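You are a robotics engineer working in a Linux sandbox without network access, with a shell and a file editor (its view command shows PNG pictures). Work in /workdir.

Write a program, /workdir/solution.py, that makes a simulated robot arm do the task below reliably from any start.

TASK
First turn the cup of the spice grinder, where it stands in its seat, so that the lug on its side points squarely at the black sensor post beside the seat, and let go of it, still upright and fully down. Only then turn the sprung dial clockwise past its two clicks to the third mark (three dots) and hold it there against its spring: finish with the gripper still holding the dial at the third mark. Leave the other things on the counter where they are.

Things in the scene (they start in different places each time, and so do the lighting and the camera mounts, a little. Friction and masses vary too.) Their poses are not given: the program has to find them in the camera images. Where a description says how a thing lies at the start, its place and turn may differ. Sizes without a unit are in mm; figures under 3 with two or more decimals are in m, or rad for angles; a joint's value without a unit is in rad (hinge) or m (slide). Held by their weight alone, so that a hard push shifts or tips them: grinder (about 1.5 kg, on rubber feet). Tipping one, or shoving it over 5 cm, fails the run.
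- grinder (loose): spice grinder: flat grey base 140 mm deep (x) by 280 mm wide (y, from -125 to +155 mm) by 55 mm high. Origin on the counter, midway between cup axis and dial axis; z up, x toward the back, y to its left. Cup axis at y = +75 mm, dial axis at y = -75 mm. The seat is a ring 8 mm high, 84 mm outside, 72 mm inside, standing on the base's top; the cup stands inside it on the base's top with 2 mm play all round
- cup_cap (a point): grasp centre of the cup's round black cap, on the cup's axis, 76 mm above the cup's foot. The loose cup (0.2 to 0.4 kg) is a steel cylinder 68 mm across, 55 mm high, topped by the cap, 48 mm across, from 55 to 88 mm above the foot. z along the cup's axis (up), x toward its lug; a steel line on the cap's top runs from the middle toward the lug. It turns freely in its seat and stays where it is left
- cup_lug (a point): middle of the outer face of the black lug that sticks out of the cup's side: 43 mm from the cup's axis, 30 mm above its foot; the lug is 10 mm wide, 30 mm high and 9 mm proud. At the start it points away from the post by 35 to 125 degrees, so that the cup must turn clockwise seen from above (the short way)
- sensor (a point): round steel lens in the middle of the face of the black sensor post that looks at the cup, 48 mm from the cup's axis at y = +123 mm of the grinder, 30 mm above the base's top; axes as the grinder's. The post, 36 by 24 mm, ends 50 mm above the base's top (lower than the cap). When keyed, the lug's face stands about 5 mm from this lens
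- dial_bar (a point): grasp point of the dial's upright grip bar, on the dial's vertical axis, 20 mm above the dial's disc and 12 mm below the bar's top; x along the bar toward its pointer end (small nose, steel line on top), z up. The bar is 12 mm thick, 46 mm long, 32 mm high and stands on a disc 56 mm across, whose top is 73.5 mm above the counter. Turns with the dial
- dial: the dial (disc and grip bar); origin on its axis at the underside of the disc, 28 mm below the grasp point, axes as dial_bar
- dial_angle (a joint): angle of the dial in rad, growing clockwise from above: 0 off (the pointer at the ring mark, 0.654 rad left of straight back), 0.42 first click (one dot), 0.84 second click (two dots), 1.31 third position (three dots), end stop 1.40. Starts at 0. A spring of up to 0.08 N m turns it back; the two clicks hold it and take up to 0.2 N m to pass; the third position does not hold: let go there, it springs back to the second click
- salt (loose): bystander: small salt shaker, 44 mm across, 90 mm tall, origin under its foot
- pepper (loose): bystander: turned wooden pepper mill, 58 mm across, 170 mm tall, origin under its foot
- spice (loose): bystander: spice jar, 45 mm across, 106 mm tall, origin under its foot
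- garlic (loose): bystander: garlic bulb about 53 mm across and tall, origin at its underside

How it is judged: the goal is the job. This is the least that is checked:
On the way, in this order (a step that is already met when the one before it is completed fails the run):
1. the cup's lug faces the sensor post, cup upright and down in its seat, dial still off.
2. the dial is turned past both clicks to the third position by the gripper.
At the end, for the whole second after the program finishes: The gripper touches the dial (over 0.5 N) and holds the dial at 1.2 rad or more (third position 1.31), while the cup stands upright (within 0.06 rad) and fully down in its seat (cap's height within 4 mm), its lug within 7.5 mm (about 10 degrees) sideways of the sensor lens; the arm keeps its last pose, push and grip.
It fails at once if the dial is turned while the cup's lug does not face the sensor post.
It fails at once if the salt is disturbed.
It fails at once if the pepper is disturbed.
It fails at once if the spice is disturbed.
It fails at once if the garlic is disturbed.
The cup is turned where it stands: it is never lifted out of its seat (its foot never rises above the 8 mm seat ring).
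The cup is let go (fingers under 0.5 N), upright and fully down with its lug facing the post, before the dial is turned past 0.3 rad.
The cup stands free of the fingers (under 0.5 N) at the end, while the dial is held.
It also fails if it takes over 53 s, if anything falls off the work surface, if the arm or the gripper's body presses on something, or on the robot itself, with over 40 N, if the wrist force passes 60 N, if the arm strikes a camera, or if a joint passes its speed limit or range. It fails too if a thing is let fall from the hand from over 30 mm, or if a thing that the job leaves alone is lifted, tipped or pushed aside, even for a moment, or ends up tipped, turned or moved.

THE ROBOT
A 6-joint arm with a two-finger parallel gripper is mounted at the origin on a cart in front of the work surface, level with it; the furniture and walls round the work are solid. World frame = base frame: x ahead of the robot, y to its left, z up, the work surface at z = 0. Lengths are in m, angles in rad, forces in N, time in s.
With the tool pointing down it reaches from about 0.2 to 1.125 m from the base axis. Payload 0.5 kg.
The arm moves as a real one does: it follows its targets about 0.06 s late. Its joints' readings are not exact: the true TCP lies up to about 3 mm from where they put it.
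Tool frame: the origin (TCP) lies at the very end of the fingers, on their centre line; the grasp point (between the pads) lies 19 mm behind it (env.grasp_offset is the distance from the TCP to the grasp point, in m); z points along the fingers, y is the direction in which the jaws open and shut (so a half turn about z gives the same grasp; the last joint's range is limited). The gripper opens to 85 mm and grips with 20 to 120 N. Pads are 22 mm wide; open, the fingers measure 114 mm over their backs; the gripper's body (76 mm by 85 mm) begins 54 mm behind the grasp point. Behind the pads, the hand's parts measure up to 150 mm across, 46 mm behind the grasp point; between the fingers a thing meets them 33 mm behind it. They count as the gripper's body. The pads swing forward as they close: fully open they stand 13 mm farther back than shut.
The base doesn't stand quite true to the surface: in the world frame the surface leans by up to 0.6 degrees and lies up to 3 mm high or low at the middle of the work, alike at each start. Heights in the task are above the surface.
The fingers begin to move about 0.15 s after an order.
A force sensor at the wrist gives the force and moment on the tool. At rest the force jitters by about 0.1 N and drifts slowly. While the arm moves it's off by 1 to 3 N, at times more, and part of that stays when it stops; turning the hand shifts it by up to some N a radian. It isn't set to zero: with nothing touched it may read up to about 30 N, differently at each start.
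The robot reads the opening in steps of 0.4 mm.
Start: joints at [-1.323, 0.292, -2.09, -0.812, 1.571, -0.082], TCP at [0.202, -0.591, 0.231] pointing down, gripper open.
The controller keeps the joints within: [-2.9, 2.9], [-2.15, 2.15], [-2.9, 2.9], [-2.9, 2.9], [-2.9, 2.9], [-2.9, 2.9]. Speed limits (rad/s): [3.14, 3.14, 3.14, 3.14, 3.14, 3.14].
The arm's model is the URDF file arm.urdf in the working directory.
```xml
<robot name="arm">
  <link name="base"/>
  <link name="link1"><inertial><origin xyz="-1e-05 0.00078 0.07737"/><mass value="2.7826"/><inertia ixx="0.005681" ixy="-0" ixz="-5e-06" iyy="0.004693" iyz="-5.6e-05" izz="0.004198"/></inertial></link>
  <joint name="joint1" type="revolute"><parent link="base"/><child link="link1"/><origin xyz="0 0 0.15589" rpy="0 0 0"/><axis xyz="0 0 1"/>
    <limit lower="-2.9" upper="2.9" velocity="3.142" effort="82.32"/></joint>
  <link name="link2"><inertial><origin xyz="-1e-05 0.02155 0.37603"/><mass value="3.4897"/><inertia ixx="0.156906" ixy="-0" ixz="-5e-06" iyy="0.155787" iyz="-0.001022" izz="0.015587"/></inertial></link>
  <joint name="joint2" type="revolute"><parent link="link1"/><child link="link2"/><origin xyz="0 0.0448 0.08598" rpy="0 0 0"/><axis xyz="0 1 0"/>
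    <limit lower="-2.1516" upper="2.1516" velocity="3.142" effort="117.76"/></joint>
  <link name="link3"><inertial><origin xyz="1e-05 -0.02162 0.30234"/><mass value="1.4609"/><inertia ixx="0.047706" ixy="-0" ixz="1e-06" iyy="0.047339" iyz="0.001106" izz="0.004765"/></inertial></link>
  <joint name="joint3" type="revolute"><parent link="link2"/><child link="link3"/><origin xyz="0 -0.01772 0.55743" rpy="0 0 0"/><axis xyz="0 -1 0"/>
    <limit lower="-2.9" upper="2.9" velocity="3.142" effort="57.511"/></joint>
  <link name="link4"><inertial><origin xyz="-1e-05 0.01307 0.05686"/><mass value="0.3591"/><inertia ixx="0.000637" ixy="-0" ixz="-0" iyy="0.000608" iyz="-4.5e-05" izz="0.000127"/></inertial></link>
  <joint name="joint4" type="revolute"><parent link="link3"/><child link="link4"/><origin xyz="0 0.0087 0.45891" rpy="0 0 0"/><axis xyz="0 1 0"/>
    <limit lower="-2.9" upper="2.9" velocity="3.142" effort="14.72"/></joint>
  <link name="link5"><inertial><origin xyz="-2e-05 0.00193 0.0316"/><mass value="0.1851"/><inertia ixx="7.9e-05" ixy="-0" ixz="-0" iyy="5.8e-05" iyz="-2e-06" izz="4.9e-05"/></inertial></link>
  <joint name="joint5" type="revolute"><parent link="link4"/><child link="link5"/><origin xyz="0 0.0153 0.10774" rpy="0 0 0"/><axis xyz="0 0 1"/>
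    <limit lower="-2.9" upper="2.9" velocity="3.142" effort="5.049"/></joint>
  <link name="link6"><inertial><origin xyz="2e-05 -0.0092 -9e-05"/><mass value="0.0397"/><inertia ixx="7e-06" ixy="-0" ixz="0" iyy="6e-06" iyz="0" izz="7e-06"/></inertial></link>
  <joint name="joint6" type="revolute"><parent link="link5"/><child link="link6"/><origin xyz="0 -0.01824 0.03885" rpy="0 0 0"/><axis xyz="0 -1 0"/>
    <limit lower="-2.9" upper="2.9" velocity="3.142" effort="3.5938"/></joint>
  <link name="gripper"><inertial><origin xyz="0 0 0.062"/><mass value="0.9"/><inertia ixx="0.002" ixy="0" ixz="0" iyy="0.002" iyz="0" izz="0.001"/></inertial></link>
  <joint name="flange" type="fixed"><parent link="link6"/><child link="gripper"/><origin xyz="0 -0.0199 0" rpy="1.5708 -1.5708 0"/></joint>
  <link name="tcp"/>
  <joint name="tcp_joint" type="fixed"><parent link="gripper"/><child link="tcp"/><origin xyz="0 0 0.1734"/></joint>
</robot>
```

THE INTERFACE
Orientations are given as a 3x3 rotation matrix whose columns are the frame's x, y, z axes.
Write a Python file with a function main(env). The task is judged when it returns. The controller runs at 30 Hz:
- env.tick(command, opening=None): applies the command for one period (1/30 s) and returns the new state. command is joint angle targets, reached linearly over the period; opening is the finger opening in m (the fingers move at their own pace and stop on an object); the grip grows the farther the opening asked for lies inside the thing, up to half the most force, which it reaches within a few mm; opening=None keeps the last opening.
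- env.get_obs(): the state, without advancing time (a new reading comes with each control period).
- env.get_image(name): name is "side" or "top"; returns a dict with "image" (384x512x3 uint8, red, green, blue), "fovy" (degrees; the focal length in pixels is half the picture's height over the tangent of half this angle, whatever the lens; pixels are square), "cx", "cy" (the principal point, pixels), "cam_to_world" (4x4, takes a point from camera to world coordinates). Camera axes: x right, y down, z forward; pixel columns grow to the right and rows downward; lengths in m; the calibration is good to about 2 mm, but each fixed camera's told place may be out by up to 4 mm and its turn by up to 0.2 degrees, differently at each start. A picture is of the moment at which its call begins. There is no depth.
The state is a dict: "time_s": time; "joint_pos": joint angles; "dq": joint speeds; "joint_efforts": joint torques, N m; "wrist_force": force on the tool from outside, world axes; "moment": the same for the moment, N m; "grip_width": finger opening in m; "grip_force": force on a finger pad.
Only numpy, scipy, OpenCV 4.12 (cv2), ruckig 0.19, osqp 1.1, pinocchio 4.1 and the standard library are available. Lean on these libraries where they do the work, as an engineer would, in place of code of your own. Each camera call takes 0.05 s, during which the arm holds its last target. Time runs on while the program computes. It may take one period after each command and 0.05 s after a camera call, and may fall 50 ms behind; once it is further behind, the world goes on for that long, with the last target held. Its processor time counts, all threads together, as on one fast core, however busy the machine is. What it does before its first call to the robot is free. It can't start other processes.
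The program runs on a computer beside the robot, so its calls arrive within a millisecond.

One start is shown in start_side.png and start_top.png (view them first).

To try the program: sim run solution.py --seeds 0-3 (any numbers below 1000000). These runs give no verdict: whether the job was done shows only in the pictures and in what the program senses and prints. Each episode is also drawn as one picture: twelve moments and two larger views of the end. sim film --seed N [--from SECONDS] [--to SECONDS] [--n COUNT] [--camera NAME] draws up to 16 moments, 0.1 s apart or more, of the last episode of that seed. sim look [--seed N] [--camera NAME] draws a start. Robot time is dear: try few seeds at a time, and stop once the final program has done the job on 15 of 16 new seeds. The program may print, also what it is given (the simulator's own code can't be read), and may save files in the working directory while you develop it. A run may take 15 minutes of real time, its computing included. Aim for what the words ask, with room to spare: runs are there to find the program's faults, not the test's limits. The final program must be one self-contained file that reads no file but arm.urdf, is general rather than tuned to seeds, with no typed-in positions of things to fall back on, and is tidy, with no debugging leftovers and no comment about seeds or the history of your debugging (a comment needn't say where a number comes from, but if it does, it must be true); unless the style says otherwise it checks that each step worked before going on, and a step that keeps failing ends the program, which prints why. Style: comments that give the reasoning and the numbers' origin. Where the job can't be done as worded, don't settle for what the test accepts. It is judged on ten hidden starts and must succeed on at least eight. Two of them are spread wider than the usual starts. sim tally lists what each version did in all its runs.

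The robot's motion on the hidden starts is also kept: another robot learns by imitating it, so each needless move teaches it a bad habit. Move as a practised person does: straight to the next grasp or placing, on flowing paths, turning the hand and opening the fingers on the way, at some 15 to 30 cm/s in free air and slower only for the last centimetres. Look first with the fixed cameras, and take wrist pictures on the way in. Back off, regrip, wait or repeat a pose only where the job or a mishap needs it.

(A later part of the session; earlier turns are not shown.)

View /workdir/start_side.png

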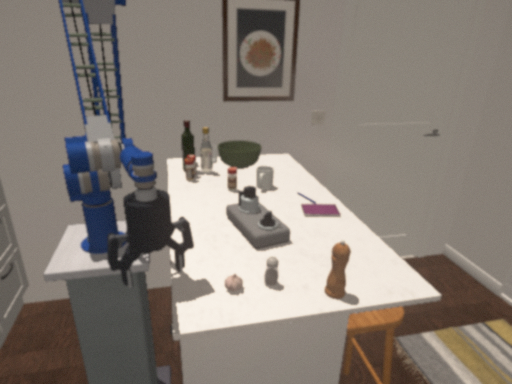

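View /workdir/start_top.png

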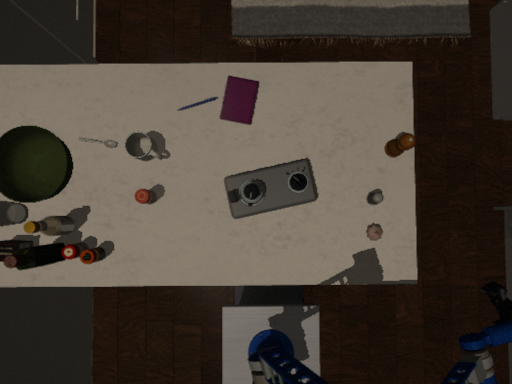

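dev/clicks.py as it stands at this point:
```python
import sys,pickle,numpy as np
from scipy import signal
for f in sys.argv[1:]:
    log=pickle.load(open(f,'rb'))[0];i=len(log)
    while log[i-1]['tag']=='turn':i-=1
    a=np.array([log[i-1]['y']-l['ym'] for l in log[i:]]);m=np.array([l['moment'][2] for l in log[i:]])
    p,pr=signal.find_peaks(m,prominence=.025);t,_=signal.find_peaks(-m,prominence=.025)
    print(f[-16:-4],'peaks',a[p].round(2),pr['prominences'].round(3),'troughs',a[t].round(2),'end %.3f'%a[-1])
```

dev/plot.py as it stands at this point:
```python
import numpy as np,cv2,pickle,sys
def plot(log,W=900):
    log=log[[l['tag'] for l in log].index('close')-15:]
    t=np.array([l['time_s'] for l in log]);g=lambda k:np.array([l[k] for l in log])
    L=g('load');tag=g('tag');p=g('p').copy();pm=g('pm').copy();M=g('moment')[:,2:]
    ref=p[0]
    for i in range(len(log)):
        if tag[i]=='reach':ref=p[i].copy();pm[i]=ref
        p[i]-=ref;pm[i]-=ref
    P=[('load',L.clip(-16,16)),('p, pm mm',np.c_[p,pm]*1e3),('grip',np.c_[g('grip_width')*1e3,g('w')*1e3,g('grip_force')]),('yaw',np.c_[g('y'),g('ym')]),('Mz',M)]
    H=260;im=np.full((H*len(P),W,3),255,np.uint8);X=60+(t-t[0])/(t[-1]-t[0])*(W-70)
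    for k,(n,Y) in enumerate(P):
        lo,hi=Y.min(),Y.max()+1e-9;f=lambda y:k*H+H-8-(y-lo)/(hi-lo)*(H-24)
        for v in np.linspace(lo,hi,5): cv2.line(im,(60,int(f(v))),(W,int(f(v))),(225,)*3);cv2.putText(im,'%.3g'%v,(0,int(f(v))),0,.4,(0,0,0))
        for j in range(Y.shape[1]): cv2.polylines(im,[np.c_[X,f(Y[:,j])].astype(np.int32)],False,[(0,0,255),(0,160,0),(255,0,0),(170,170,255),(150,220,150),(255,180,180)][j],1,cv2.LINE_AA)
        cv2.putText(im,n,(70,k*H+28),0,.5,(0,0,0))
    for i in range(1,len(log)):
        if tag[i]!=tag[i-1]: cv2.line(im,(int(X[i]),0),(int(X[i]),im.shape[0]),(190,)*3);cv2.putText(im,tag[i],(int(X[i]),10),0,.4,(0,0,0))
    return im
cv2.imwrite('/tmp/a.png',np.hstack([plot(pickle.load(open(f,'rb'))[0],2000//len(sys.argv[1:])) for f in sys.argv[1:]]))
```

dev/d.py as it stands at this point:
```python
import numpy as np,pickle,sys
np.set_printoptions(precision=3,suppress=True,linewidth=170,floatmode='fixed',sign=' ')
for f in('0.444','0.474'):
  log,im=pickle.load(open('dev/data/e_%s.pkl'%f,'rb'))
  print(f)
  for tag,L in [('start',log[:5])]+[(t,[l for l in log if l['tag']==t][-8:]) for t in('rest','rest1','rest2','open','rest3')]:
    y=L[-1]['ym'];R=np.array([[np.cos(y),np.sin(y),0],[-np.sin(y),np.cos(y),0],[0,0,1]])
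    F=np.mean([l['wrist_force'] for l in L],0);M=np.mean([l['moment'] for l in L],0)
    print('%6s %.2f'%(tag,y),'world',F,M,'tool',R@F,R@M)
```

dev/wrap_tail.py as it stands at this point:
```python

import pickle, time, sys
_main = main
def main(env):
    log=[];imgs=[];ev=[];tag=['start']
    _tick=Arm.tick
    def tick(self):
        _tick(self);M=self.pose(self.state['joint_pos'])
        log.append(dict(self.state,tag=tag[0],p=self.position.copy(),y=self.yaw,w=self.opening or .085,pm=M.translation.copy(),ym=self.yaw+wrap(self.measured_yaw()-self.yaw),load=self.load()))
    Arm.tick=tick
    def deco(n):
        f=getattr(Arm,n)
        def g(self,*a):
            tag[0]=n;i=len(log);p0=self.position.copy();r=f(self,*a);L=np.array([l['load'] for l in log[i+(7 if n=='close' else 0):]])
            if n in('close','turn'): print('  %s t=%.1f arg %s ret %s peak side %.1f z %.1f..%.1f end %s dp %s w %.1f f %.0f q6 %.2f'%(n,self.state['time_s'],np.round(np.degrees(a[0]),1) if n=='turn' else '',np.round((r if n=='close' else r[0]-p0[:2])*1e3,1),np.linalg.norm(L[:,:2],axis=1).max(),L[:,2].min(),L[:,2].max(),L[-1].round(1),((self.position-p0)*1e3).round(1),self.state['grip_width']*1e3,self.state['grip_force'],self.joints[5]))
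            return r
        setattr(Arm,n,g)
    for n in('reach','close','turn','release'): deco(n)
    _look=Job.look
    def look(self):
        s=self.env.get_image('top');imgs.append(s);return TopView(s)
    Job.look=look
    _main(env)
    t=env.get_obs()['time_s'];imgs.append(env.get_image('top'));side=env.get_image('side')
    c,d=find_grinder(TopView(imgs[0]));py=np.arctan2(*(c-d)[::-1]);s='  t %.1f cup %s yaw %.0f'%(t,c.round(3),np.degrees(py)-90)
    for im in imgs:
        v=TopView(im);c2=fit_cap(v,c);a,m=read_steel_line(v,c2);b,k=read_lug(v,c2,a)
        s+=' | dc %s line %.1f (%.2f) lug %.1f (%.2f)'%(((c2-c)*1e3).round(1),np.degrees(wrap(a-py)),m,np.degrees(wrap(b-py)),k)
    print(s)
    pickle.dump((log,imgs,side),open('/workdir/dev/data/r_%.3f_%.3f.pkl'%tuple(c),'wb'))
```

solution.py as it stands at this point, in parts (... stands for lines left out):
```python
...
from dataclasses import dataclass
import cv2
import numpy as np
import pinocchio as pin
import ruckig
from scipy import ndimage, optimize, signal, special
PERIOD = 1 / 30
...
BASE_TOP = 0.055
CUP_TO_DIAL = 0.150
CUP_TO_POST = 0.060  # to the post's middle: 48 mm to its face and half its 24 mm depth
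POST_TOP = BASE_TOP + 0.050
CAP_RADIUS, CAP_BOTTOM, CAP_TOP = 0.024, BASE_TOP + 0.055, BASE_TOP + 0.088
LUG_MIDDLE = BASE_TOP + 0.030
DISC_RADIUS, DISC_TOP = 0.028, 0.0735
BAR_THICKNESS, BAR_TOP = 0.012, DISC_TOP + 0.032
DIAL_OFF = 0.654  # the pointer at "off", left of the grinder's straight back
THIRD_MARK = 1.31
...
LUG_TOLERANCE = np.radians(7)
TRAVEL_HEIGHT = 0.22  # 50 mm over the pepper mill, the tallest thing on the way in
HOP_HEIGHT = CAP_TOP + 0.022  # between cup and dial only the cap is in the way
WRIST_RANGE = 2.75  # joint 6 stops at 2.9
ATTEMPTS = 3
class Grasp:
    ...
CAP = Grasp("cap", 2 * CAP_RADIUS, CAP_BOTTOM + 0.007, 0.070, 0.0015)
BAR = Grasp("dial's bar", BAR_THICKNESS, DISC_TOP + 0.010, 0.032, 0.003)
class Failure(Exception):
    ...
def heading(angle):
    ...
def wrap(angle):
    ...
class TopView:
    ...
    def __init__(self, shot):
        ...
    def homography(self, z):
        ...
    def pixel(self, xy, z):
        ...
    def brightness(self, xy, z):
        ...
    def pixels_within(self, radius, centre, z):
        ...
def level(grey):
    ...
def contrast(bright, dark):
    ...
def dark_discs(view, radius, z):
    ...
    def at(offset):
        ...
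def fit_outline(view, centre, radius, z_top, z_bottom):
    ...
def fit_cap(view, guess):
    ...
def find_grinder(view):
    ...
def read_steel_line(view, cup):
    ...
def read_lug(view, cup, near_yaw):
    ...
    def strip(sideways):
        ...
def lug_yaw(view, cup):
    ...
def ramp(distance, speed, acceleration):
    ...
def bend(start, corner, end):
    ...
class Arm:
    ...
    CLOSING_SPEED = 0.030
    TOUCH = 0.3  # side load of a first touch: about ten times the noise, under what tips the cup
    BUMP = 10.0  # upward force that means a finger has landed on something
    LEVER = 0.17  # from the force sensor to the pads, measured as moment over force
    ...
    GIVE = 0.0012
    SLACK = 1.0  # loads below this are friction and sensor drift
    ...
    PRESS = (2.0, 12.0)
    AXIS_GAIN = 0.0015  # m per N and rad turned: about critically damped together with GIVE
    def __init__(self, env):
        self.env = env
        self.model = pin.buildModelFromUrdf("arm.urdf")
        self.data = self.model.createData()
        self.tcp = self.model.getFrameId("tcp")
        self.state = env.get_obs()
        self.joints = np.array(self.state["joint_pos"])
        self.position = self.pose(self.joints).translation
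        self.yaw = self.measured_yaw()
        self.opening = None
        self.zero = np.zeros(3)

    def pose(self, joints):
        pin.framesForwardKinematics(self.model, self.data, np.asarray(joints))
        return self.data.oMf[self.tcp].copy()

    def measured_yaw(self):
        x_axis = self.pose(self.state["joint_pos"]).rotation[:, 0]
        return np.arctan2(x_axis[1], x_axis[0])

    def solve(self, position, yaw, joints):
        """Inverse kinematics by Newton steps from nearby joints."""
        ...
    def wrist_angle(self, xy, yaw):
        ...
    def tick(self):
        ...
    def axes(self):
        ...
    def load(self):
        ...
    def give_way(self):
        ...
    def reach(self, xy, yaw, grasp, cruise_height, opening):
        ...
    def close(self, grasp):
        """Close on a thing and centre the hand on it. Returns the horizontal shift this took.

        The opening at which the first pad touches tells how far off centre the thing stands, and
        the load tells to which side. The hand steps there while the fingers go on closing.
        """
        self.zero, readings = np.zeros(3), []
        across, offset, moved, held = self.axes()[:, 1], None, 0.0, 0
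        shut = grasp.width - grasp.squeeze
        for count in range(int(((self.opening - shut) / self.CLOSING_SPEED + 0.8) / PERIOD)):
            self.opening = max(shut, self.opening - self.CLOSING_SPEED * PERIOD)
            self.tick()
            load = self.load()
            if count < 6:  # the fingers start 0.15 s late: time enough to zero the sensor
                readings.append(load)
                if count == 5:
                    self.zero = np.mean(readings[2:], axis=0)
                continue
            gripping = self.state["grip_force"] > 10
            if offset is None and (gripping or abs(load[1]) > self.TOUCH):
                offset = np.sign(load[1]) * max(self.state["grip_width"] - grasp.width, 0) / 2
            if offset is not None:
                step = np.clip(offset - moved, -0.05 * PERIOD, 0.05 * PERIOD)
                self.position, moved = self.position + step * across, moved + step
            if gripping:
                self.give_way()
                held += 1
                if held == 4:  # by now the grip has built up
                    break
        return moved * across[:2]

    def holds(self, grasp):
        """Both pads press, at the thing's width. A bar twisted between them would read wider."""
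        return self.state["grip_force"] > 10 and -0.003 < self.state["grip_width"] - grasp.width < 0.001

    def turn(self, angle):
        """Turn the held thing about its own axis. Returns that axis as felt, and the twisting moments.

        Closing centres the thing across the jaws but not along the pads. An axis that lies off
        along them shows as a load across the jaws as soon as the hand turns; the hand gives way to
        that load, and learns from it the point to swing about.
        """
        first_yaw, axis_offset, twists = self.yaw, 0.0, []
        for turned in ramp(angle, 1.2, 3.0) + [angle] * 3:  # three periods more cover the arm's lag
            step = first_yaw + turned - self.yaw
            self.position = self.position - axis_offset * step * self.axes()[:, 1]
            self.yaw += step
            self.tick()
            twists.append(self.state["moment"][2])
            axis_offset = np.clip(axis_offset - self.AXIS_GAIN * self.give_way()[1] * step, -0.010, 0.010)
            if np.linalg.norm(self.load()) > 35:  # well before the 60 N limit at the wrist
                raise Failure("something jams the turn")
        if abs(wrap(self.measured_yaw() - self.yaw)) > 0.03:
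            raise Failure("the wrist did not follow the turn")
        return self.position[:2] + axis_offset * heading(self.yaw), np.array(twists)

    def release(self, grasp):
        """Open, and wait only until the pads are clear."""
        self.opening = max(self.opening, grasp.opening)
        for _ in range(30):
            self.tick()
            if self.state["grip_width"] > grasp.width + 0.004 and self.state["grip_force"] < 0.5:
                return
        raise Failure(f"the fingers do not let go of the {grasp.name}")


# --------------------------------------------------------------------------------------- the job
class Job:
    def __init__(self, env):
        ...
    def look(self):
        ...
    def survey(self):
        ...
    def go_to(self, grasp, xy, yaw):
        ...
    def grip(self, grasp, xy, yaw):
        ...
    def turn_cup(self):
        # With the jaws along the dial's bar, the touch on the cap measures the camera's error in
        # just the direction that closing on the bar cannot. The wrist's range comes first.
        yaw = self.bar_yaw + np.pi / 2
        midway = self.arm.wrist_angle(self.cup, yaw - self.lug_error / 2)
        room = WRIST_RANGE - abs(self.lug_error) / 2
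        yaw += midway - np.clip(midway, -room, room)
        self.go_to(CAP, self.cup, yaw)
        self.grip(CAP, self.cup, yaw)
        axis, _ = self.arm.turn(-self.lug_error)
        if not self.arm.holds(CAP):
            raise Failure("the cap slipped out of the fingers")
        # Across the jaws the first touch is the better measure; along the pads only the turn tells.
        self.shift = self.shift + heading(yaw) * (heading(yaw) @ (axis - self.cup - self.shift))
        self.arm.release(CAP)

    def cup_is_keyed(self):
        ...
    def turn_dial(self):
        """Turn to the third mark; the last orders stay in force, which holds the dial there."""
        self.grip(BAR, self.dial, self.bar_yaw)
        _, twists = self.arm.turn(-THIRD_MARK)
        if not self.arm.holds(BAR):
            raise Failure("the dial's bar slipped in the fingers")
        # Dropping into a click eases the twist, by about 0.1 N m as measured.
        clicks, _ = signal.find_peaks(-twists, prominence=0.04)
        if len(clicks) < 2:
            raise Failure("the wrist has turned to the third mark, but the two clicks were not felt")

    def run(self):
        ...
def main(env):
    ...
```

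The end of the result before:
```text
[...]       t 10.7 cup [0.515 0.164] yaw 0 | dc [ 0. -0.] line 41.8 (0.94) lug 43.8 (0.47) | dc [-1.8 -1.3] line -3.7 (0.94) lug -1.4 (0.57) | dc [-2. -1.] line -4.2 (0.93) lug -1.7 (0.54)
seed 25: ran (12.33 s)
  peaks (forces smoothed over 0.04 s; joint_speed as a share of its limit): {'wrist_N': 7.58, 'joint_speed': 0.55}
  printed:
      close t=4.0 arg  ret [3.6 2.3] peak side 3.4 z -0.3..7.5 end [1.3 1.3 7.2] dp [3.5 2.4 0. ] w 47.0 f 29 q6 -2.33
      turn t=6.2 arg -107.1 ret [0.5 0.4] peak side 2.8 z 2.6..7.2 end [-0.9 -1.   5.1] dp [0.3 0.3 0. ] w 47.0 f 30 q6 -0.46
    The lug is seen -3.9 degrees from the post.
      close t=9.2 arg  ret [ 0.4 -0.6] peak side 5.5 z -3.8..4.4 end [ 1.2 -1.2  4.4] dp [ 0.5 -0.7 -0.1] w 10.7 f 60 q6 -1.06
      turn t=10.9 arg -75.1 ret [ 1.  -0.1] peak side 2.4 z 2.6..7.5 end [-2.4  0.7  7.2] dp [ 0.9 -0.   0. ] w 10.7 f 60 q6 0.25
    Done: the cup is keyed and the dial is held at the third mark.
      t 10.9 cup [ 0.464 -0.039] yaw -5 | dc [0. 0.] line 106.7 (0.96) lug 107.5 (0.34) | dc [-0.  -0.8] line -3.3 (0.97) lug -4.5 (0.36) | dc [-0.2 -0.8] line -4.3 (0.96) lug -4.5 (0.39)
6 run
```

```bash
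cd /workdir; python dev/clicks.py dev/data/r_*; python dev/plot.py dev/data/r_0.622* dev/data/r_0.597* dev/data/r_0.626*
```

View /tmp/a.png

```text
0.464_-0.039 peaks [0.11 0.52] [0.099 0.104] troughs [0.4  0.84] end 1.310
_0.515_0.164 peaks [0.08 0.51] [0.109 0.117] troughs [0.35 0.79] end 1.307
_0.592_0.023 peaks [0.06 0.51] [0.067 0.065] troughs [0.35 0.75] end 1.303
_0.597_0.036 peaks [0.06 0.52 0.84] [0.112 0.101 0.029] troughs [0.36 0.8 ] end 1.312
0.622_-0.036 peaks [0.06 0.52 1.  ] [0.078 0.109 0.027] troughs [0.36 0.8 ] end 1.313
_0.626_0.160 peaks [0.06 0.52 0.88] [0.045 0.133 0.037] troughs [0.36 0.8 ] end 1.313
```

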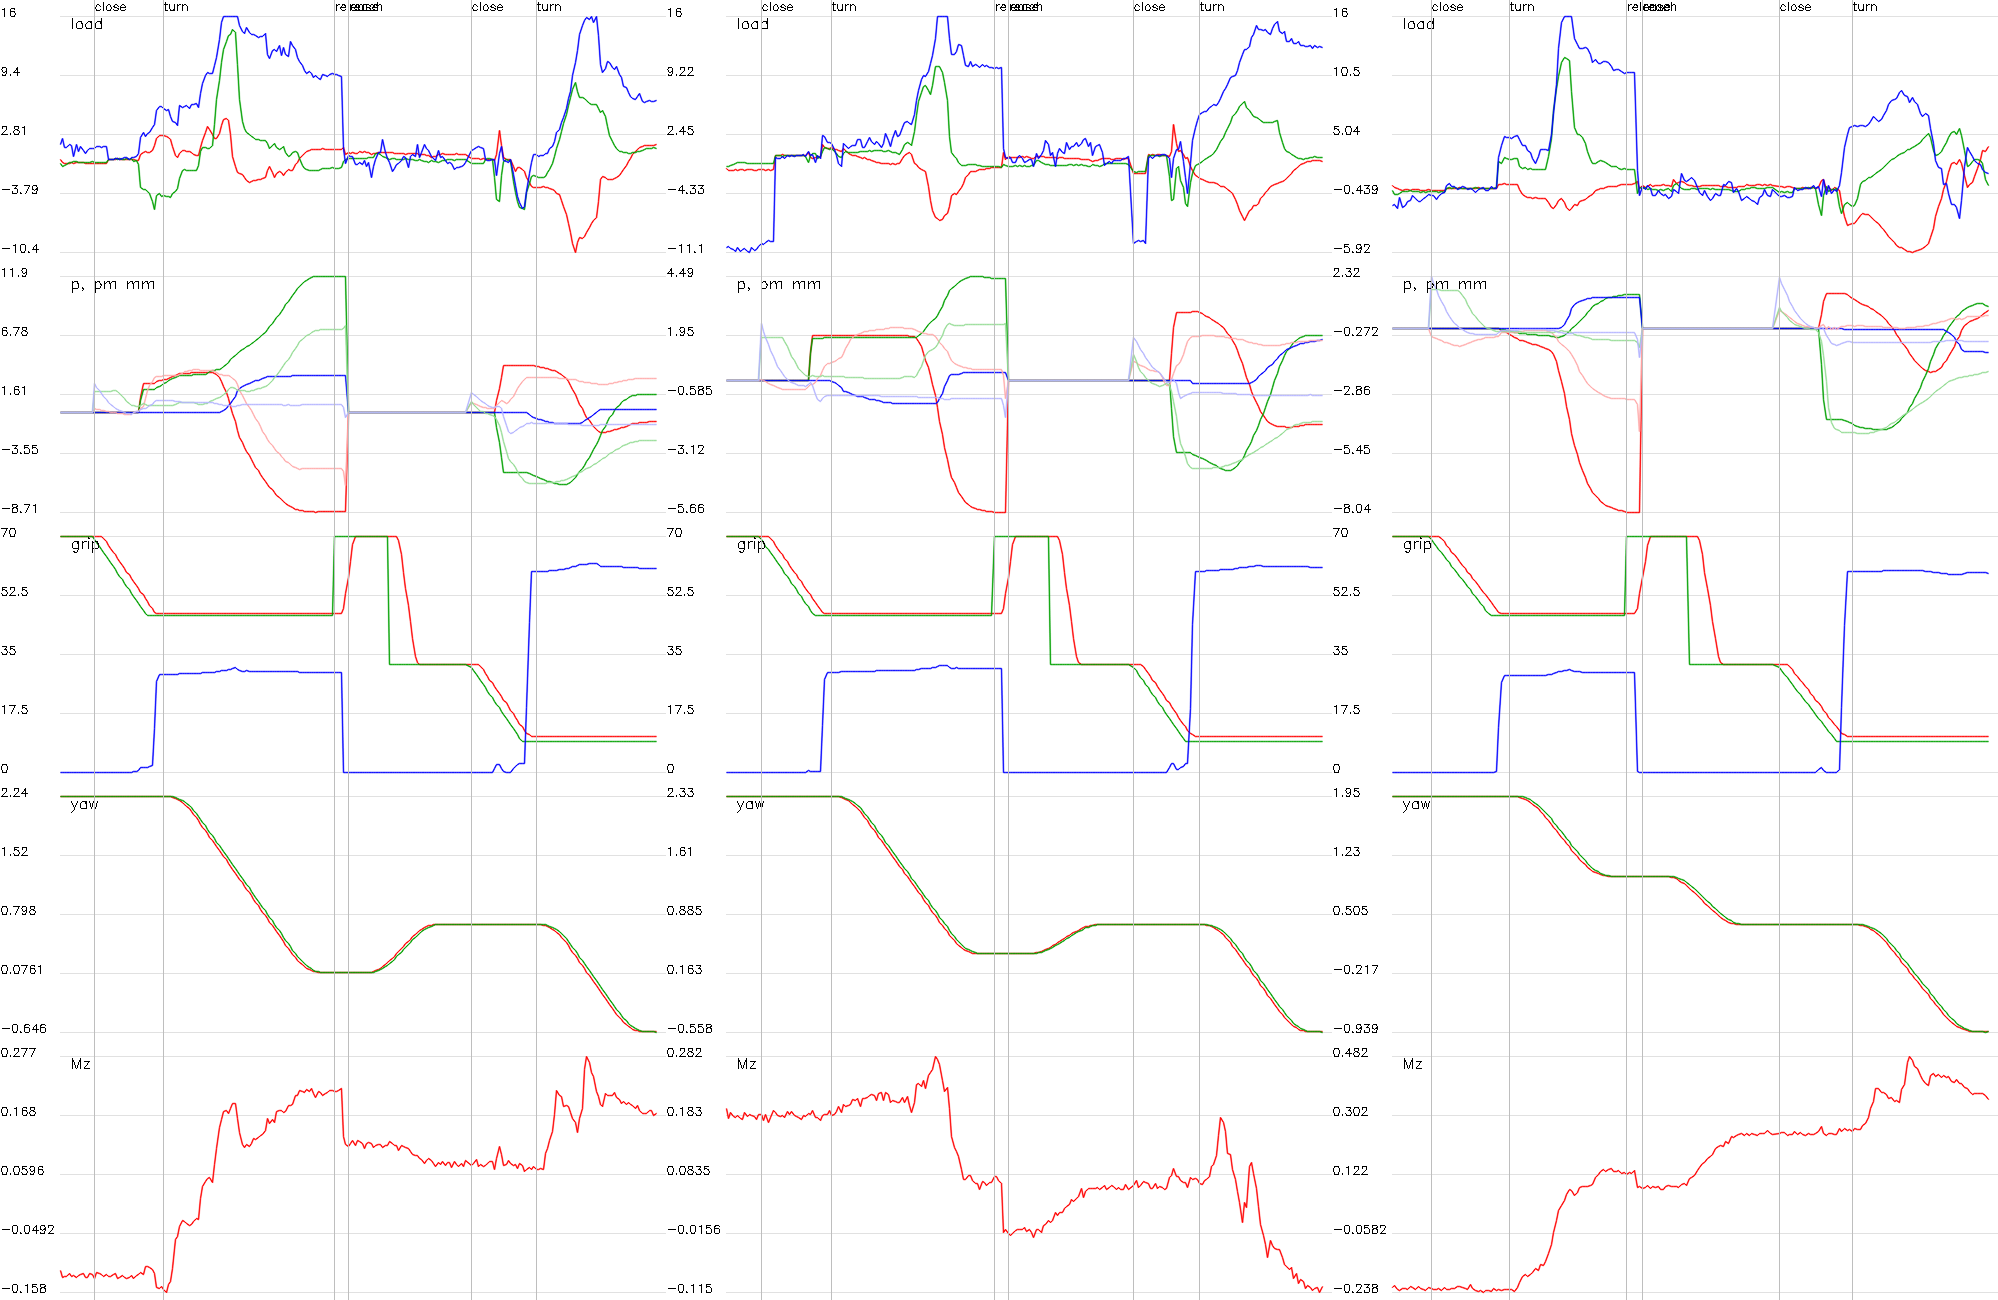

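```bash
cd /workdir; cat > dev/d.py <<'E'
import numpy as np,pickle,sys,glob
np.set_printoptions(precision=1,suppress=True,linewidth=190,floatmode='fixed',sign=' ')
import pinocchio as pin
sys.path.insert(0,'.')
for f in sys.argv[1:]:
  log=pickle.load(open(f,'rb'))[0];i0=[l['tag'] for l in log].index('close')+8;print(f)
  for i in range(i0,len(log),4):
    l=log[i]
    if l['tag']=='close' and log[i-8]['tag']=='close' and log[i-12]['tag']!='close': i0=i
    if l['tag']=='reach' and log[i-4]['tag']=='reach':continue
    y=l['ym'];R=np.array([[np.cos(y),-np.sin(y),0],[np.sin(y),np.cos(y),0],[0,0,1]]);b=log[i0]
    print('%7s %5.2f'%(l['tag'],y),'F',l['wrist_force']-b['wrist_force'],'Mload',R@l['load'],'p',(l['p']-b['p'])*1e3,'pm',(l['pm']-b['p'])*1e3,'tau',l['joint_efforts']-b['joint_efforts'])
E
python dev/d.py dev/data/r_0.622* dev/data/r_0.626*
```

```text
dev/data/r_0.622_-0.036.pkl
  close  2.24 F [ 0.0  0.0  0.0] Mload [ 0.1 -0.0 -0.1] p [ 0.0  0.0  0.0] pm [-0.0  1.9  0.5] tau [ 0.0  0.0  0.0  0.0  0.0  0.0]
  close  2.24 F [ 0.4  0.1  0.2] Mload [ 0.0  0.0  0.1] p [ 0.0  0.0  0.0] pm [-0.1  1.4  0.1] tau [ 0.6 -0.0  0.2 -0.0 -0.0 -0.0]
  close  2.24 F [-0.2  0.0  0.3] Mload [-0.0 -0.1  0.2] p [ 0.0  0.0  0.0] pm [-0.2  0.6 -0.1] tau [ 0.7  0.0  0.4  0.0  0.0  0.0]
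  close  2.24 F [ 2.3  2.4  2.6] Mload [ 2.2  2.4  2.5] p [ 1.3  1.0  0.0] pm [ 0.3  0.6  0.2] tau [ 2.7  2.6  2.3  0.8 -0.2  0.1]
  close  2.24 F [ 2.5  2.7  3.1] Mload [ 2.6  3.0  3.0] p [ 2.6  2.0  0.0] pm [ 2.4  0.6  0.6] tau [ 5.7  1.9  2.4  2.5 -0.6  0.4]
  close  2.24 F [ 1.4  3.9  6.0] Mload [ 1.4  4.4  5.9] p [ 2.8  2.3  0.0] pm [ 3.2  0.6  1.0] tau [ 7.3  3.4  2.7  3.2 -0.8  0.4]
   turn  2.23 F [ 1.7  3.9  5.7] Mload [ 1.8  4.5  5.6] p [ 3.0  2.8  0.0] pm [ 3.2  0.6  1.0] tau [ 8.4  3.7  2.8  3.0 -0.8  0.4]
   turn  2.21 F [ 2.6  2.4  3.9] Mload [ 2.5  2.1  3.8] p [ 3.3  3.2  0.0] pm [ 3.2  0.8  1.0] tau [ 8.5  4.8  2.9  2.9 -0.8  0.5]
   turn  2.15 F [ 0.9  2.4  6.1] Mload [ 0.5  1.4  6.0] p [ 3.4  3.3  0.0] pm [ 3.6  0.9  0.9] tau [ 8.5  3.6  2.6  3.0 -0.6  0.5]
   turn  2.03 F [ 1.5  1.1  6.3] Mload [ 0.9  0.9  6.2] p [ 3.5  3.3  0.0] pm [ 3.8  0.8  0.9] tau [ 8.7  3.5  2.6  3.1 -0.5  0.6]
   turn  1.88 F [-1.4  2.9  9.4] Mload [-2.2  2.4  9.3] p [ 3.5  3.4  0.0] pm [ 3.7  0.8  0.9] tau [ 8.9  3.6  2.7  2.9 -0.4  0.6]
   turn  1.72 F [-2.3  1.4 10.6] Mload [-4.1  1.7 10.5] p [ 3.4  3.7  0.0] pm [ 3.6  1.2  0.8] tau [ 8.4  3.4  2.4  2.8 -0.4  0.6]
   turn  1.56 F [-7.7  4.6 16.3] Mload [-12.2   4.5  16.2] p [ 2.3  4.0  0.2] pm [ 3.3  1.6  0.6] tau [ 7.5  0.0  0.3  2.1 -0.4  0.7]
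   turn  1.40 F [-8.6  0.2 22.0] Mload [-14.2   2.8  21.9] p [-0.1  4.8  1.0] pm [ 3.0  2.2  0.5] tau [ 8.5 -8.3 -2.7  1.7 -0.4  0.7]
   turn  1.24 F [-3.2 -1.2 14.3] Mload [-4.5 -0.2 14.2] p [-2.7  5.5  2.2] pm [ 1.5  1.9  0.7] tau [  9.1 -11.6  -4.2   1.6  -0.1   0.6]
   turn  1.08 F [-3.4 -1.4 14.0] Mload [-3.4 -1.0 13.9] p [-4.1  6.0  2.6] pm [ 0.2  1.9  0.7] tau [  9.6 -12.2  -4.6   1.5   0.0   0.6]
   turn  0.92 F [-4.0 -1.1 13.8] Mload [-3.0 -0.5 13.7] p [-5.4  6.6  2.9] pm [-1.3  2.1  0.7] tau [ 10.6 -12.3  -4.5   1.4   0.0   0.6]
   turn  0.76 F [-2.4  0.2 11.3] Mload [-1.4  0.3 11.3] p [-6.6  7.5  3.1] pm [-2.6  2.5  0.7] tau [ 10.6 -12.9  -4.5   1.5   0.0   0.6]
   turn  0.60 F [-3.5 -0.9 12.8] Mload [-1.8  0.1 12.7] p [-7.4  8.6  3.1] pm [-3.6  3.5  0.7] tau [ 10.6 -12.7  -4.4   1.5   0.0   0.6]
   turn  0.44 F [-2.8  0.0 11.5] Mload [-1.2 -0.2 11.5] p [-8.1  9.7  3.2] pm [-4.4  4.6  0.7] tau [ 10.8 -12.8  -4.4   1.5   0.0   0.6]
   turn  0.28 F [-2.1  0.7 11.5] Mload [-0.6  0.6 11.4] p [-8.5 10.8  3.3] pm [-4.9  5.9  0.6] tau [ 10.3 -13.0  -4.4   1.5   0.0   0.6]
   turn  0.16 F [-2.0 -0.5  9.7] Mload [ 1.0 -1.1  9.6] p [-8.7 11.6  3.3] pm [-4.9  6.7  0.7] tau [ 10.8 -13.4  -4.8   1.6   0.0   0.6]
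   turn  0.10 F [-1.2 -0.6  9.5] Mload [ 1.2 -1.1  9.4] p [-8.7 11.9  3.3] pm [-4.9  7.1  0.7] tau [ 10.8 -13.4  -4.8   1.6   0.0   0.5]
   turn  0.08 F [-1.3 -0.5  9.5] Mload [ 1.1 -1.0  9.4] p [-8.7 11.9  3.3] pm [-4.9  7.2  0.7] tau [ 10.8 -13.4  -4.8   1.6   0.0   0.5]
release  0.08 F [-1.3 -0.6  9.5] Mload [ 1.2 -0.9  9.4] p [-8.7 11.9  3.3] pm [-4.9  7.2  0.7] tau [ 10.8 -13.4  -4.7   1.6   0.0   0.5]
release  0.08 F [-0.7  0.6  1.2] Mload [ 1.3 -0.2  1.2] p [-8.7 11.9  3.3] pm [-5.2  7.3  0.4] tau [ 10.8 -13.3  -4.5   1.6   0.0   0.4]
  reach  0.08 F [-2.4  1.3  0.4] Mload [ 0.7  0.1  0.3] p [-8.7 11.9  3.9] pm [-8.8  8.7 -1.8] tau [  9.8 -22.4  -0.8   1.8   0.3   0.4]
  close  0.67 F [-2.1  0.8  0.0] Mload [ 0.4 -0.3  1.3] p [  -1.8 -138.7  -33.5] pm [  -1.2 -138.3  -32.1] tau [ 0.7 -1.5 -1.5 -0.0  0.3  0.0]
  close  0.67 F [-2.1  0.6 -0.0] Mload [-0.0 -0.0 -0.0] p [  -1.8 -138.7  -33.5] pm [  -1.4 -138.8  -32.7] tau [ 0.7 -1.6 -1.8 -0.0  0.3  0.0]
  close  0.67 F [ 0.0  0.0  0.0] Mload [ 1.2 -1.7  0.0] p [ 0.0  0.0  0.0] pm [ 0.4 -0.3  0.4] tau [ 0.0  0.0  0.0  0.0  0.0  0.0]
  close  0.67 F [-1.0  1.7 -0.1] Mload [ 0.3 -0.1 -0.1] p [ 4.1 -5.2  0.0] pm [ 0.9 -2.6 -0.3] tau [-0.4  1.3  7.6  2.2 -0.1 -0.0]
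  close  0.67 F [-0.1 -0.7 -1.7] Mload [ 0.9 -2.4 -1.7] p [ 4.1 -5.2  0.0] pm [ 1.4 -4.6 -1.8] tau [ 0.4 -0.7  6.9  2.0 -0.1 -0.0]
  close  0.67 F [ 1.1 -3.4 -5.5] Mload [ 2.5 -5.0 -5.5] p [ 4.1 -5.2  0.0] pm [ 2.7 -5.8 -1.2] tau [ 2.2 -2.2  6.1  2.1  0.1 -0.0]
  close  0.67 F [-1.6 -2.0 -0.3] Mload [-1.2 -3.4 -0.3] p [ 4.1 -5.4 -0.4] pm [ 3.1 -6.2 -0.9] tau [ 2.1 -0.7  6.6  1.9  0.1 -0.1]
   turn  0.67 F [-1.7 -2.0  0.4] Mload [-1.2 -3.6  0.4] p [ 4.0 -5.8 -0.6] pm [ 3.1 -6.2 -0.9] tau [ 2.0 -0.5  7.0  1.6  0.3  0.1]
   turn  0.65 F [-2.4 -1.7  1.2] Mload [-1.9 -2.9  1.2] p [ 3.8 -6.1 -0.9] pm [ 3.1 -6.2 -0.9] tau [ 1.7  0.3  7.2  1.3  0.4  0.5]
   turn  0.58 F [-4.2  0.7  3.3] Mload [-4.5 -0.4  3.3] p [ 3.4 -6.3 -0.9] pm [ 3.0 -6.0 -1.0] tau [ 1.1 -0.2  6.7  1.0  0.4  0.6]
   turn  0.46 F [-9.6  3.4  6.8] Mload [-9.1  2.2  6.8] p [ 2.7 -6.2 -0.9] pm [ 2.9 -5.8 -1.0] tau [ 0.9 -1.7  5.2  0.7  0.3  0.6]
   turn  0.31 F [-10.7   4.3  12.2] Mload [-11.2   4.3  12.2] p [ 1.1 -5.5 -0.9] pm [ 2.8 -5.4 -1.1] tau [ 1.4 -4.8  2.8 -0.1  0.0  0.5]
   turn  0.15 F [-8.8  6.3 15.8] Mload [-9.1  5.2 15.8] p [-0.4 -4.3 -0.6] pm [ 2.6 -4.9 -1.1] tau [ 2.8 -9.0  1.0  0.1 -0.3  0.7]
   turn -0.01 F [-5.7  8.0 16.4] Mload [-6.5  6.1 16.4] p [-1.5 -2.8 -0.0] pm [ 2.5 -4.5 -1.1] tau [  5.0 -13.2  -0.5   0.7  -0.5   0.6]
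   turn -0.17 F [-1.8  7.6 10.1] Mload [-1.2  5.1 10.1] p [-1.7 -1.2  0.2] pm [ 2.4 -3.9 -1.1] tau [  6.5 -13.4  -1.3   0.9  -0.8   0.5]
   turn -0.33 F [-2.4  5.5 10.0] Mload [-1.6  2.2 10.1] p [-1.5  0.1  0.2] pm [ 2.6 -3.4 -1.1] tau [  7.8 -13.2  -1.4   0.9  -0.8   0.5]
   turn -0.48 F [-0.8  4.0  8.1] Mload [-0.6  1.2  8.1] p [-1.3  1.0  0.2] pm [ 2.8 -2.9 -1.1] tau [  8.2 -13.1  -1.4   1.0  -0.7   0.5]
   turn -0.58 F [-0.6  3.1  6.8] Mload [ 0.8  0.3  6.8] p [-1.0  1.5  0.2] pm [ 2.9 -2.6 -1.0] tau [  8.4 -12.9  -1.1   1.1  -0.7   0.5]
   turn -0.63 F [ 0.4  3.6  6.5] Mload [ 1.7 -0.1  6.5] p [-0.9  1.6  0.2] pm [ 3.0 -2.5 -1.0] tau [  8.5 -12.8  -1.0   1.1  -0.6   0.5]
   turn -0.65 F [ 0.9  3.6  6.4] Mload [ 2.0  0.0  6.4] p [-0.8  1.6  0.2] pm [ 3.0 -2.4 -1.0] tau [  8.4 -12.6  -0.8   1.2  -0.6   0.5]
dev/data/r_0.626_0.160.pkl
  close  1.95 F [ 0.0  0.0  0.0] Mload [-0.0  0.0  0.2] p [ 0.0  0.0  0.0] pm [-0.7  1.7  0.4] tau [ 0.0  0.0  0.0  0.0  0.0  0.0]
  close  1.95 F [-0.1 -0.2 -0.1] Mload [-0.0 -0.0  0.1] p [ 0.0  0.0  0.0] pm [-0.7  1.5 -0.1] tau [-0.1  0.0  0.3  0.0 -0.0 -0.0]
  close  1.95 F [-0.4 -0.1 -0.3] Mload [-0.0 -0.0 -0.1] p [ 0.0  0.0  0.0] pm [-0.6  0.7 -0.2] tau [ 0.1  0.0  0.5  0.0 -0.0 -0.0]
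  close  1.95 F [-0.1  0.1 -0.1] Mload [ 0.0 -0.0  0.1] p [ 0.0  0.0  0.0] pm [-0.4  0.2 -0.3] tau [ 0.1  0.0  0.8  0.0 -0.0 -0.0]
  close  1.95 F [ 0.1 -0.0 -0.2] Mload [ 0.0 -0.0  0.0] p [ 0.0  0.0  0.0] pm [-0.4 -0.1 -0.3] tau [ 0.1  0.1  1.1  0.0 -0.0 -0.0]
  close  1.95 F [-1.2  0.1  4.6] Mload [-2.8 -0.6  4.8] p [-0.1 -0.0  0.0] pm [-0.1 -0.1 -0.1] tau [-0.1 -0.2  1.1  0.2 -0.0 -0.0]
   turn  1.95 F [-1.3  0.0  4.7] Mload [-2.7 -0.6  4.9] p [-0.4 -0.1  0.0] pm [-0.1 -0.1 -0.1] tau [-0.2 -0.9  0.6  0.2  0.0  0.2]
   turn  1.93 F [-0.9 -0.7  3.8] Mload [-1.6 -1.4  4.0] p [-0.6 -0.2  0.0] pm [-0.1 -0.1 -0.0] tau [-0.3 -1.5 -0.0  0.2  0.0  0.5]
   turn  1.86 F [-0.2 -0.5  2.2] Mload [-1.4 -1.3  2.3] p [-0.7 -0.3  0.0] pm [-0.1 -0.1 -0.0] tau [-0.3 -1.8 -0.3  0.1  0.0  0.5]
   turn  1.74 F [-0.6 -0.1  3.4] Mload [-1.5 -1.2  3.6] p [-0.8 -0.3  0.0] pm [-0.1 -0.1 -0.0] tau [-0.3 -2.0 -0.5  0.1  0.0  0.5]
   turn  1.59 F [-7.5 -1.3  9.4] Mload [-9.3 -1.6  9.6] p [-1.4 -0.4  0.0] pm [-0.4 -0.1 -0.1] tau [-0.3 -3.3 -0.7 -0.1  0.0  0.6]
   turn  1.43 F [-9.0 -0.1 17.4] Mload [-12.2  -0.1  17.6] p [-3.4 -0.2  0.4] pm [-0.9 -0.1 -0.2] tau [ 1.1 -8.7 -2.3  0.5  0.0  0.6]
   turn  1.27 F [-3.6  0.9 13.2] Mload [-5.3 -0.0 13.3] p [-5.5  0.2  1.1] pm [-1.6 -0.3 -0.2] tau [  2.8 -12.2  -3.8   1.0  -0.0   0.6]
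   turn  1.12 F [-2.3  0.9 12.8] Mload [-3.5  0.7 13.0] p [-6.8  0.7  1.3] pm [-2.4 -0.4 -0.2] tau [  4.1 -12.5  -4.2   1.2  -0.0   0.5]
   turn  1.02 F [-1.6  2.3 11.4] Mload [-2.1  1.2 11.5] p [-7.5  1.1  1.4] pm [-2.8 -0.4 -0.2] tau [  4.8 -13.0  -4.6   1.4  -0.0   0.5]
   turn  0.97 F [-0.7  1.9 11.5] Mload [-1.7  1.3 11.7] p [-7.8  1.4  1.4] pm [-3.0 -0.5 -0.1] tau [  5.2 -13.0  -4.7   1.4  -0.0   0.5]
   turn  0.96 F [-0.5  2.1 10.8] Mload [-1.4  1.3 11.0] p [-8.0  1.5  1.4] pm [-3.1 -0.5 -0.1] tau [  5.3 -13.2  -4.8   1.5  -0.0   0.5]
release  0.96 F [-0.1  2.1 10.6] Mload [-1.2  1.3 10.8] p [-8.0  1.5  1.4] pm [-3.1 -0.5 -0.1] tau [  5.4 -13.2  -4.8   1.5  -0.0   0.5]
release  0.96 F [-0.8  0.9 -0.8] Mload [-0.1  0.0 -0.6] p [-8.0  1.5  1.4] pm [-4.5 -0.8 -1.2] tau [  5.6 -14.1  -0.9   1.6  -0.1   0.4]
  reach  0.96 F [ 0.2  1.3 -0.2] Mload [ 0.2  0.2 -0.0] p [-8.0  1.5  2.8] pm [-7.2 -1.3 -2.8] tau [  8.6 -23.7  -1.0   2.1  -0.1   0.4]
  close  0.38 F [ 0.7  2.1 -0.3] Mload [ 0.3 -0.3 -0.8] p [ -44.6 -137.8  -33.5] pm [ -43.8 -136.9  -31.3] tau [ 0.1  1.4 -2.8 -0.0 -0.2  0.4]
  close  0.38 F [ 0.7  2.0 -0.4] Mload [ 0.3 -0.3 -0.8] p [ -44.6 -137.8  -33.5] pm [ -44.1 -137.5  -32.3] tau [ 0.1  1.4 -2.8 -0.0 -0.2  0.4]
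  close  0.37 F [ 0.0  0.0  0.0] Mload [ 0.0 -0.0 -0.1] p [ 0.0  0.0  0.0] pm [ 0.2  0.1  0.5] tau [ 0.0  0.0  0.0  0.0  0.0  0.0]
  close  0.37 F [ 0.1  0.2  0.1] Mload [ 0.1  0.0  0.0] p [ 0.0  0.0  0.0] pm [ 0.1 -0.0  0.1] tau [-0.0  0.0 -0.0  0.0 -0.0 -0.0]
  close  0.37 F [ 1.0 -1.4 -0.6] Mload [ 1.6 -2.0 -0.8] p [ 0.6 -1.6  0.0] pm [ 0.2 -0.6  0.1] tau [-1.2  0.5  0.7  0.3  0.3 -0.1]
  close  0.37 F [-0.0 -0.4 -0.4] Mload [-0.1 -0.2 -0.5] p [ 1.6 -4.0  0.0] pm [-0.0 -4.1 -0.7] tau [ 1.3 -0.4  3.4  1.2  0.3 -0.4]
  close  0.37 F [-0.1 -2.6  1.6] Mload [-0.4 -2.6  1.5] p [ 1.6 -4.0  0.0] pm [ 0.1 -4.6 -0.7] tau [ 0.6 -0.2  4.6  1.7  0.5 -0.4]
   turn  0.37 F [-2.0 -2.4  5.9] Mload [-2.5 -2.8  5.8] p [ 1.4 -4.2 -0.0] pm [ 0.1 -4.6 -0.6] tau [ 0.3 -0.5  5.1  2.0  0.6 -0.4]
   turn  0.37 F [-1.9 -0.5  6.0] Mload [-2.4 -0.3  5.8] p [ 1.1 -4.3 -0.0] pm [ 0.1 -4.6 -0.6] tau [ 0.3 -0.9  4.6  1.8  0.6  0.0]
   turn  0.33 F [-2.7 -0.3  6.8] Mload [-3.1  0.2  6.7] p [ 0.8 -4.4 -0.0] pm [ 0.1 -4.5 -0.6] tau [ 0.1 -1.2  4.2  1.7  0.5  0.1]
   turn  0.24 F [-3.1  1.5  6.9] Mload [-4.2  1.0  6.8] p [ 0.5 -4.4 -0.0] pm [ 0.1 -4.4 -0.6] tau [ 0.1 -1.8  3.5  1.5  0.4  0.1]
   turn  0.10 F [-3.3  1.9  8.4] Mload [-5.3  2.3  8.3] p [-0.1 -4.3 -0.0] pm [ 0.0 -4.1 -0.6] tau [ 0.6 -2.6  2.5  1.2  0.2  0.1]
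   turn -0.06 F [-4.8  3.9  8.8] Mload [-5.4  3.7  8.6] p [-0.8 -3.8 -0.0] pm [ 0.0 -3.8 -0.6] tau [ 1.7 -3.6  1.2  0.8 -0.0  0.1]
   turn -0.22 F [-3.0  4.8  8.2] Mload [-4.8  5.1  8.1] p [-1.4 -3.1 -0.0] pm [ 0.1 -3.5 -0.6] tau [ 3.4 -4.4  0.1  0.5 -0.3  0.2]
   turn -0.38 F [-1.1  6.3  7.1] Mload [-3.2  6.5  7.0] p [-1.8 -2.0 -0.0] pm [ 0.1 -3.1 -0.6] tau [ 5.7 -4.8 -0.6  0.2 -0.5  0.1]
   turn -0.55 F [ 1.1  3.2  2.7] Mload [-0.7  4.0  2.6] p [-1.9 -0.9 -0.0] pm [ 0.2 -2.7 -0.6] tau [ 6.5 -4.6 -0.5  0.3 -0.6  0.1]
   turn -0.70 F [ 5.0  3.8  0.5] Mload [ 3.2  2.9  0.4] p [-1.4 -0.1 -0.1] pm [ 0.4 -2.4 -0.5] tau [ 7.2 -3.4  0.5  0.5 -0.6  0.1]
   turn -0.83 F [ 6.8  2.0 -1.7] Mload [ 5.2  1.7 -1.8] p [-0.5  0.5 -0.5] pm [ 0.4 -2.2 -0.5] tau [ 7.7  0.2  2.0  0.6 -0.5  0.1]
   turn -0.91 F [ 3.3  1.7  3.9] Mload [ 1.6  1.2  3.8] p [ 0.2  0.9 -1.0] pm [ 0.5 -2.1 -0.6] tau [ 7.9  1.8  3.4  1.0 -0.3  0.1]
   turn -0.94 F [ 4.6 -0.1  2.5] Mload [ 3.3  0.1  2.3] p [ 0.5  1.1 -1.0] pm [ 0.6 -2.0 -0.6] tau [ 8.7  2.2  3.7  1.0 -0.1  0.1]
   turn -0.94 F [ 3.9 -2.9  1.5] Mload [ 2.5 -2.9  1.4] p [ 0.8  1.0 -1.0] pm [ 0.6 -1.9 -0.6] tau [ 10.4   2.9   4.2   1.2   0.4   0.1]
```

```bash
cd /workdir; python - <<'E'
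s=open('solution.py').read()
def rep(a,b):
    global s
    assert s.count(a)==1,a
    s=s.replace(a,b)
rep('''    def measured_yaw(self):''','''    def measured_position(self):
        """Friction in the joints can leave this a few mm from the ordered position."""
        return self.pose(self.state["joint_pos"]).translation

    def measured_yaw(self):''')
rep("self.position = self.pose(self.joints).translation","self.position = self.measured_position()")
rep('''Returns the horizontal shift this took.''','''Returns how far across the jaws that was.''')
rep('''        across, offset, moved, held = self.axes()[:, 1], None, 0.0, 0
''','''        across, offset, moved, held = self.axes()[:, 1], None, 0.0, 0
''')
rep('''                offset = np.sign(load[1]) * max(self.state["grip_width"] - grasp.width, 0) / 2
''','''                offset = (np.sign(load[1]) * max(self.state["grip_width"] - grasp.width, 0) / 2
                          + (self.measured_position() - self.position) @ across)
''')
a=s.index('    def turn(self, angle)');b=s.index('    def release(')
s=s[:a]+'''    def turn(self, angle):
        """Turn the held thing about its own axis. Returns the twisting moments felt on the way.

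        Closing centres the thing across the jaws but not along the pads. An axis that lies off
        along them shows as a load across the jaws as soon as the hand turns; the hand gives way to
        that load, and learns from it the point to swing about.
        """
        first_yaw, axis_offset, twists = self.yaw, 0.0, []
        for turned in ramp(angle, 1.2, 3.0):
            step = first_yaw + turned - self.yaw
            self.position = self.position - axis_offset * step * self.axes()[:, 1]
            self.yaw += step
            self.tick()
            twists.append(self.state["moment"][2])
            axis_offset = np.clip(axis_offset - self.AXIS_GAIN * self.give_way()[1] * step, -0.010, 0.010)
            if np.linalg.norm(self.load()) > 45:  # short of the 60 N limit at the wrist
                raise Failure("something jams the turn")
        # While the wrist catches up, draw the order back to where the hand is: the servos would
        # otherwise creep on to it and push the grinder about.
        for _ in range(3):
            self.position = (self.position + self.measured_position()) / 2
            self.tick()
        if abs(wrap(self.measured_yaw() - self.yaw)) > 0.03:
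            raise Failure("the wrist did not follow the turn")
        return np.array(twists)

'''+s[b:]
rep('''        axis, _ = self.arm.turn(-self.lug_error)
''','''        before = self.arm.measured_position()
        self.arm.turn(-self.lug_error)
''')
rep('''        # Across the jaws the first touch is the better measure; along the pads only the turn tells.
        self.shift = self.shift + heading(yaw) * (heading(yaw) @ (axis - self.cup - self.shift))
''','''        # The hand swung round the cup's axis, so its travel tells how far along the pads that axis
        # lay. The added 0.1 keeps a small turn, which tells little, from counting for much.
        chord = heading(yaw) - heading(self.arm.yaw)
        travel = (self.arm.measured_position() - before)[:2]
        self.shift = self.shift + heading(yaw) * (travel @ chord) / (chord @ chord + 0.1)
''')
rep("_, twists = self.arm.turn","twists = self.arm.turn")
rep('''        # Dropping into a click eases the twist, by about 0.1 N m as measured.
        clicks, _ = signal.find_peaks(-twists, prominence=0.04)
        if len(clicks) < 2:''','''        # The twist goes over a hump before each click: 0.045 N m or more in trials, noise 0.004.
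        humps, _ = signal.find_peaks(twists, prominence=0.025)
        if len(humps) < 2:''')
rep("Returns how far across the jaws that was.","Returns the horizontal shift that took.")
open('solution.py','w').write(s)
w=open('dev/wrap_tail.py').read().replace("(r if n=='close' else r[0]-p0[:2])","(r if n=='close' else self.measured_position()-m0)").replace("p0=self.position.copy();","p0=self.position.copy();m0=self.measured_position();");open('dev/wrap_tail.py','w').write(w)
E
cat solution.py dev/wrap_tail.py > dev/logged.py
# fault injection: 8 mm camera error and a 15 degree wrong lug reading
cat dev/logged.py - > dev/fault.py <<'E'
_init=Job.__init__
def init(self,env):
    _init(self,env);k=int(self.cup[0]*1e4)%2
    if self.cup[0]<.6: self.shift=0.008*heading(self.bar_yaw+np.pi/2);print('  INJECT 8 mm along pads')
    else: self.lug_error-=np.radians(15);self.shift=0.016*heading(self.bar_yaw+np.pi);print('  INJECT 15 deg, 16 mm across')
Job.__init__=init
E
rm dev/data/r_*; sim run dev/fault.py --seeds 22-23 | grep -v drawn;sim run dev/logged.py --seeds 20 | grep -v drawn
```

```text
seed 22: ran (12.9 s, 0.07 s of it while the program computed)
  peaks (forces smoothed over 0.04 s; joint_speed as a share of its limit): {'wrist_N': 13.06, 'joint_speed': 0.45}
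  printed:
      INJECT 8 mm along pads
      close t=4.5 arg  ret [1.9 1.8] peak side 1.4 z -0.9..2.2 end [0.7 0.7 1.1] dp [ 1.9  1.8 -0.1] w 47.0 f 30 q6 -2.34
      turn t=6.8 arg -110.3 ret [ 8.9 -0.5  0. ] peak side 4.5 z -1.2..5.4 end [-0.6 -1.4  4.6] dp [ 7.4 -2.3 -0.7] w 47.0 f 30 q6 -0.42
    The lug is seen -0.5 degrees from the post.
      close t=9.7 arg  ret [ 1.4 -1.5] peak side 7.5 z -2.6..5.6 end [-2.8 -4.1  5.6] dp [ 1.7 -2.1 -0. ] w 10.7 f 59 q6 -1.02
      turn t=11.4 arg -75.1 ret [-0.1  1.  -0.1] peak side 5.6 z 5.7..12.9 end [-2.2  1.8  8.9] dp [-1.   1.4  0.2] w 10.7 f 60 q6 0.30
    Done: the cup is keyed and the dial is held at the third mark.
      t 11.4 cup [0.597 0.036] yaw 6 | dc [-0. -0.] line 105.8 (0.95) lug 110.8 (0.85) | dc [-1.8  0.2] line -1.2 (0.95) lug -0.2 (0.53) | dc [-1.9  0.2] line -1.2 (0.96) lug -1.0 (0.41)
seed 23: ran (19.18 s)
  peaks (forces smoothed over 0.04 s; joint_speed as a share of its limit): {'wrist_N': 21.08, 'joint_speed': 0.75}
  printed:
      INJECT 15 deg, 16 mm across
    A finger landed on the cap.
      close t=6.1 arg  ret [14.2  5.6] peak side 1.6 z -1.2..1.9 end [-0.3  1.5  1.1] dp [14.2  5.6 -0.1] w 47.0 f 29 q6 -1.77
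      turn t=7.4 arg -41.1 ret [-1.3  0.4 -0.1] peak side 13.7 z 0.2..17.6 end [-3.2  5.5  9.9] dp [-1.9  0.3 -0.5] w 47.0 f 30 q6 -1.06
    The lug is seen +16.4 degrees from the post.
      close t=12.2 arg  ret [0.3 0.1] peak side 2.6 z -0.4..6.1 end [0.4 2.5 6.1] dp [0.1 0.1 0. ] w 47.0 f 29 q6 -1.77
      turn t=13.1 arg -16.4 ret [-0.3 -0.1 -0. ] peak side 4.4 z 4.5..10.8 end [-1.6  4.  10.8] dp [-0.3  0.  -0. ] w 47.0 f 29 q6 -1.48
    The lug is seen -2.9 degrees from the post.
      close t=16.0 arg  ret [-0.6  1.5] peak side 10.4 z -0.1..11.0 end [-2.   9.7 11. ] dp [-1.2  2.7  0. ] w 10.7 f 59 q6 -0.43
      turn t=17.8 arg -75.1 ret [0.2 1.5 0. ] peak side 7.8 z 0.3..10.2 end [1.5 0.5 6.6] dp [ 1.   0.5 -0. ] w 10.7 f 59 q6 0.88
    Done: the cup is keyed and the dial is held at the third mark.
      t 17.8 cup [0.626 0.16 ] yaw -16 | dc [-0.  0.] line 55.5 (0.97) lug 56.3 (0.77) | dc [0.9 0.2] line 16.5 (0.97) lug 13.0 (0.05) | dc [0.9 0.2] line -3.0 (0.96) lug -2.7 (0.19) | dc [0.9 0. ] line -2.5 (0.97) lug -5.5 (0.07)
2 run
seed 20: ran (12.83 s)
  peaks (forces smoothed over 0.04 s; joint_speed as a share of its limit): {'wrist_N': 24.55, 'joint_speed': 0.49}
  printed:
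      close t=4.3 arg  ret [2.9 2.2] peak side 5.4 z -0.1..6.2 end [ 2.7 -3.9  5.8] dp [3.1 2.7 0. ] w 47.0 f 29 q6 -2.37
      turn t=6.8 arg -123.5 ret [-8.2  7.1 -0.4] peak side 16.3 z 3.3..24.5 end [0.6 1.  8.6] dp [-8.4  5.6  0.9] w 47.0 f 29 q6 -0.21
    The lug is seen +1.2 degrees from the post.
      close t=9.7 arg  ret [ 1.5 -1.9] peak side 6.7 z -3.7..4.5 end [ 1.8 -2.5  4.5] dp [ 1.8 -2.1 -0.1] w 10.7 f 59 q6 -1.03
      turn t=11.4 arg -75.1 ret [ 0.1  1.7 -0.1] peak side 10.1 z 4.2..16.0 end [-1.9  1.1 13.6] dp [-0.7  2.5  0.5] w 10.7 f 61 q6 0.29
    Done: the cup is keyed and the dial is held at the third mark.
      t 11.4 cup [ 0.622 -0.036] yaw 1 | dc [-0. -0.] line 123.2 (0.95) lug 123.5 (1.05) | dc [-1.   1.8] line 3.2 (0.88) lug 0.5 (0.59) | dc [-1.1  1.7] line 3.7 (0.92) lug -0.0 (0.65)
1 run
```

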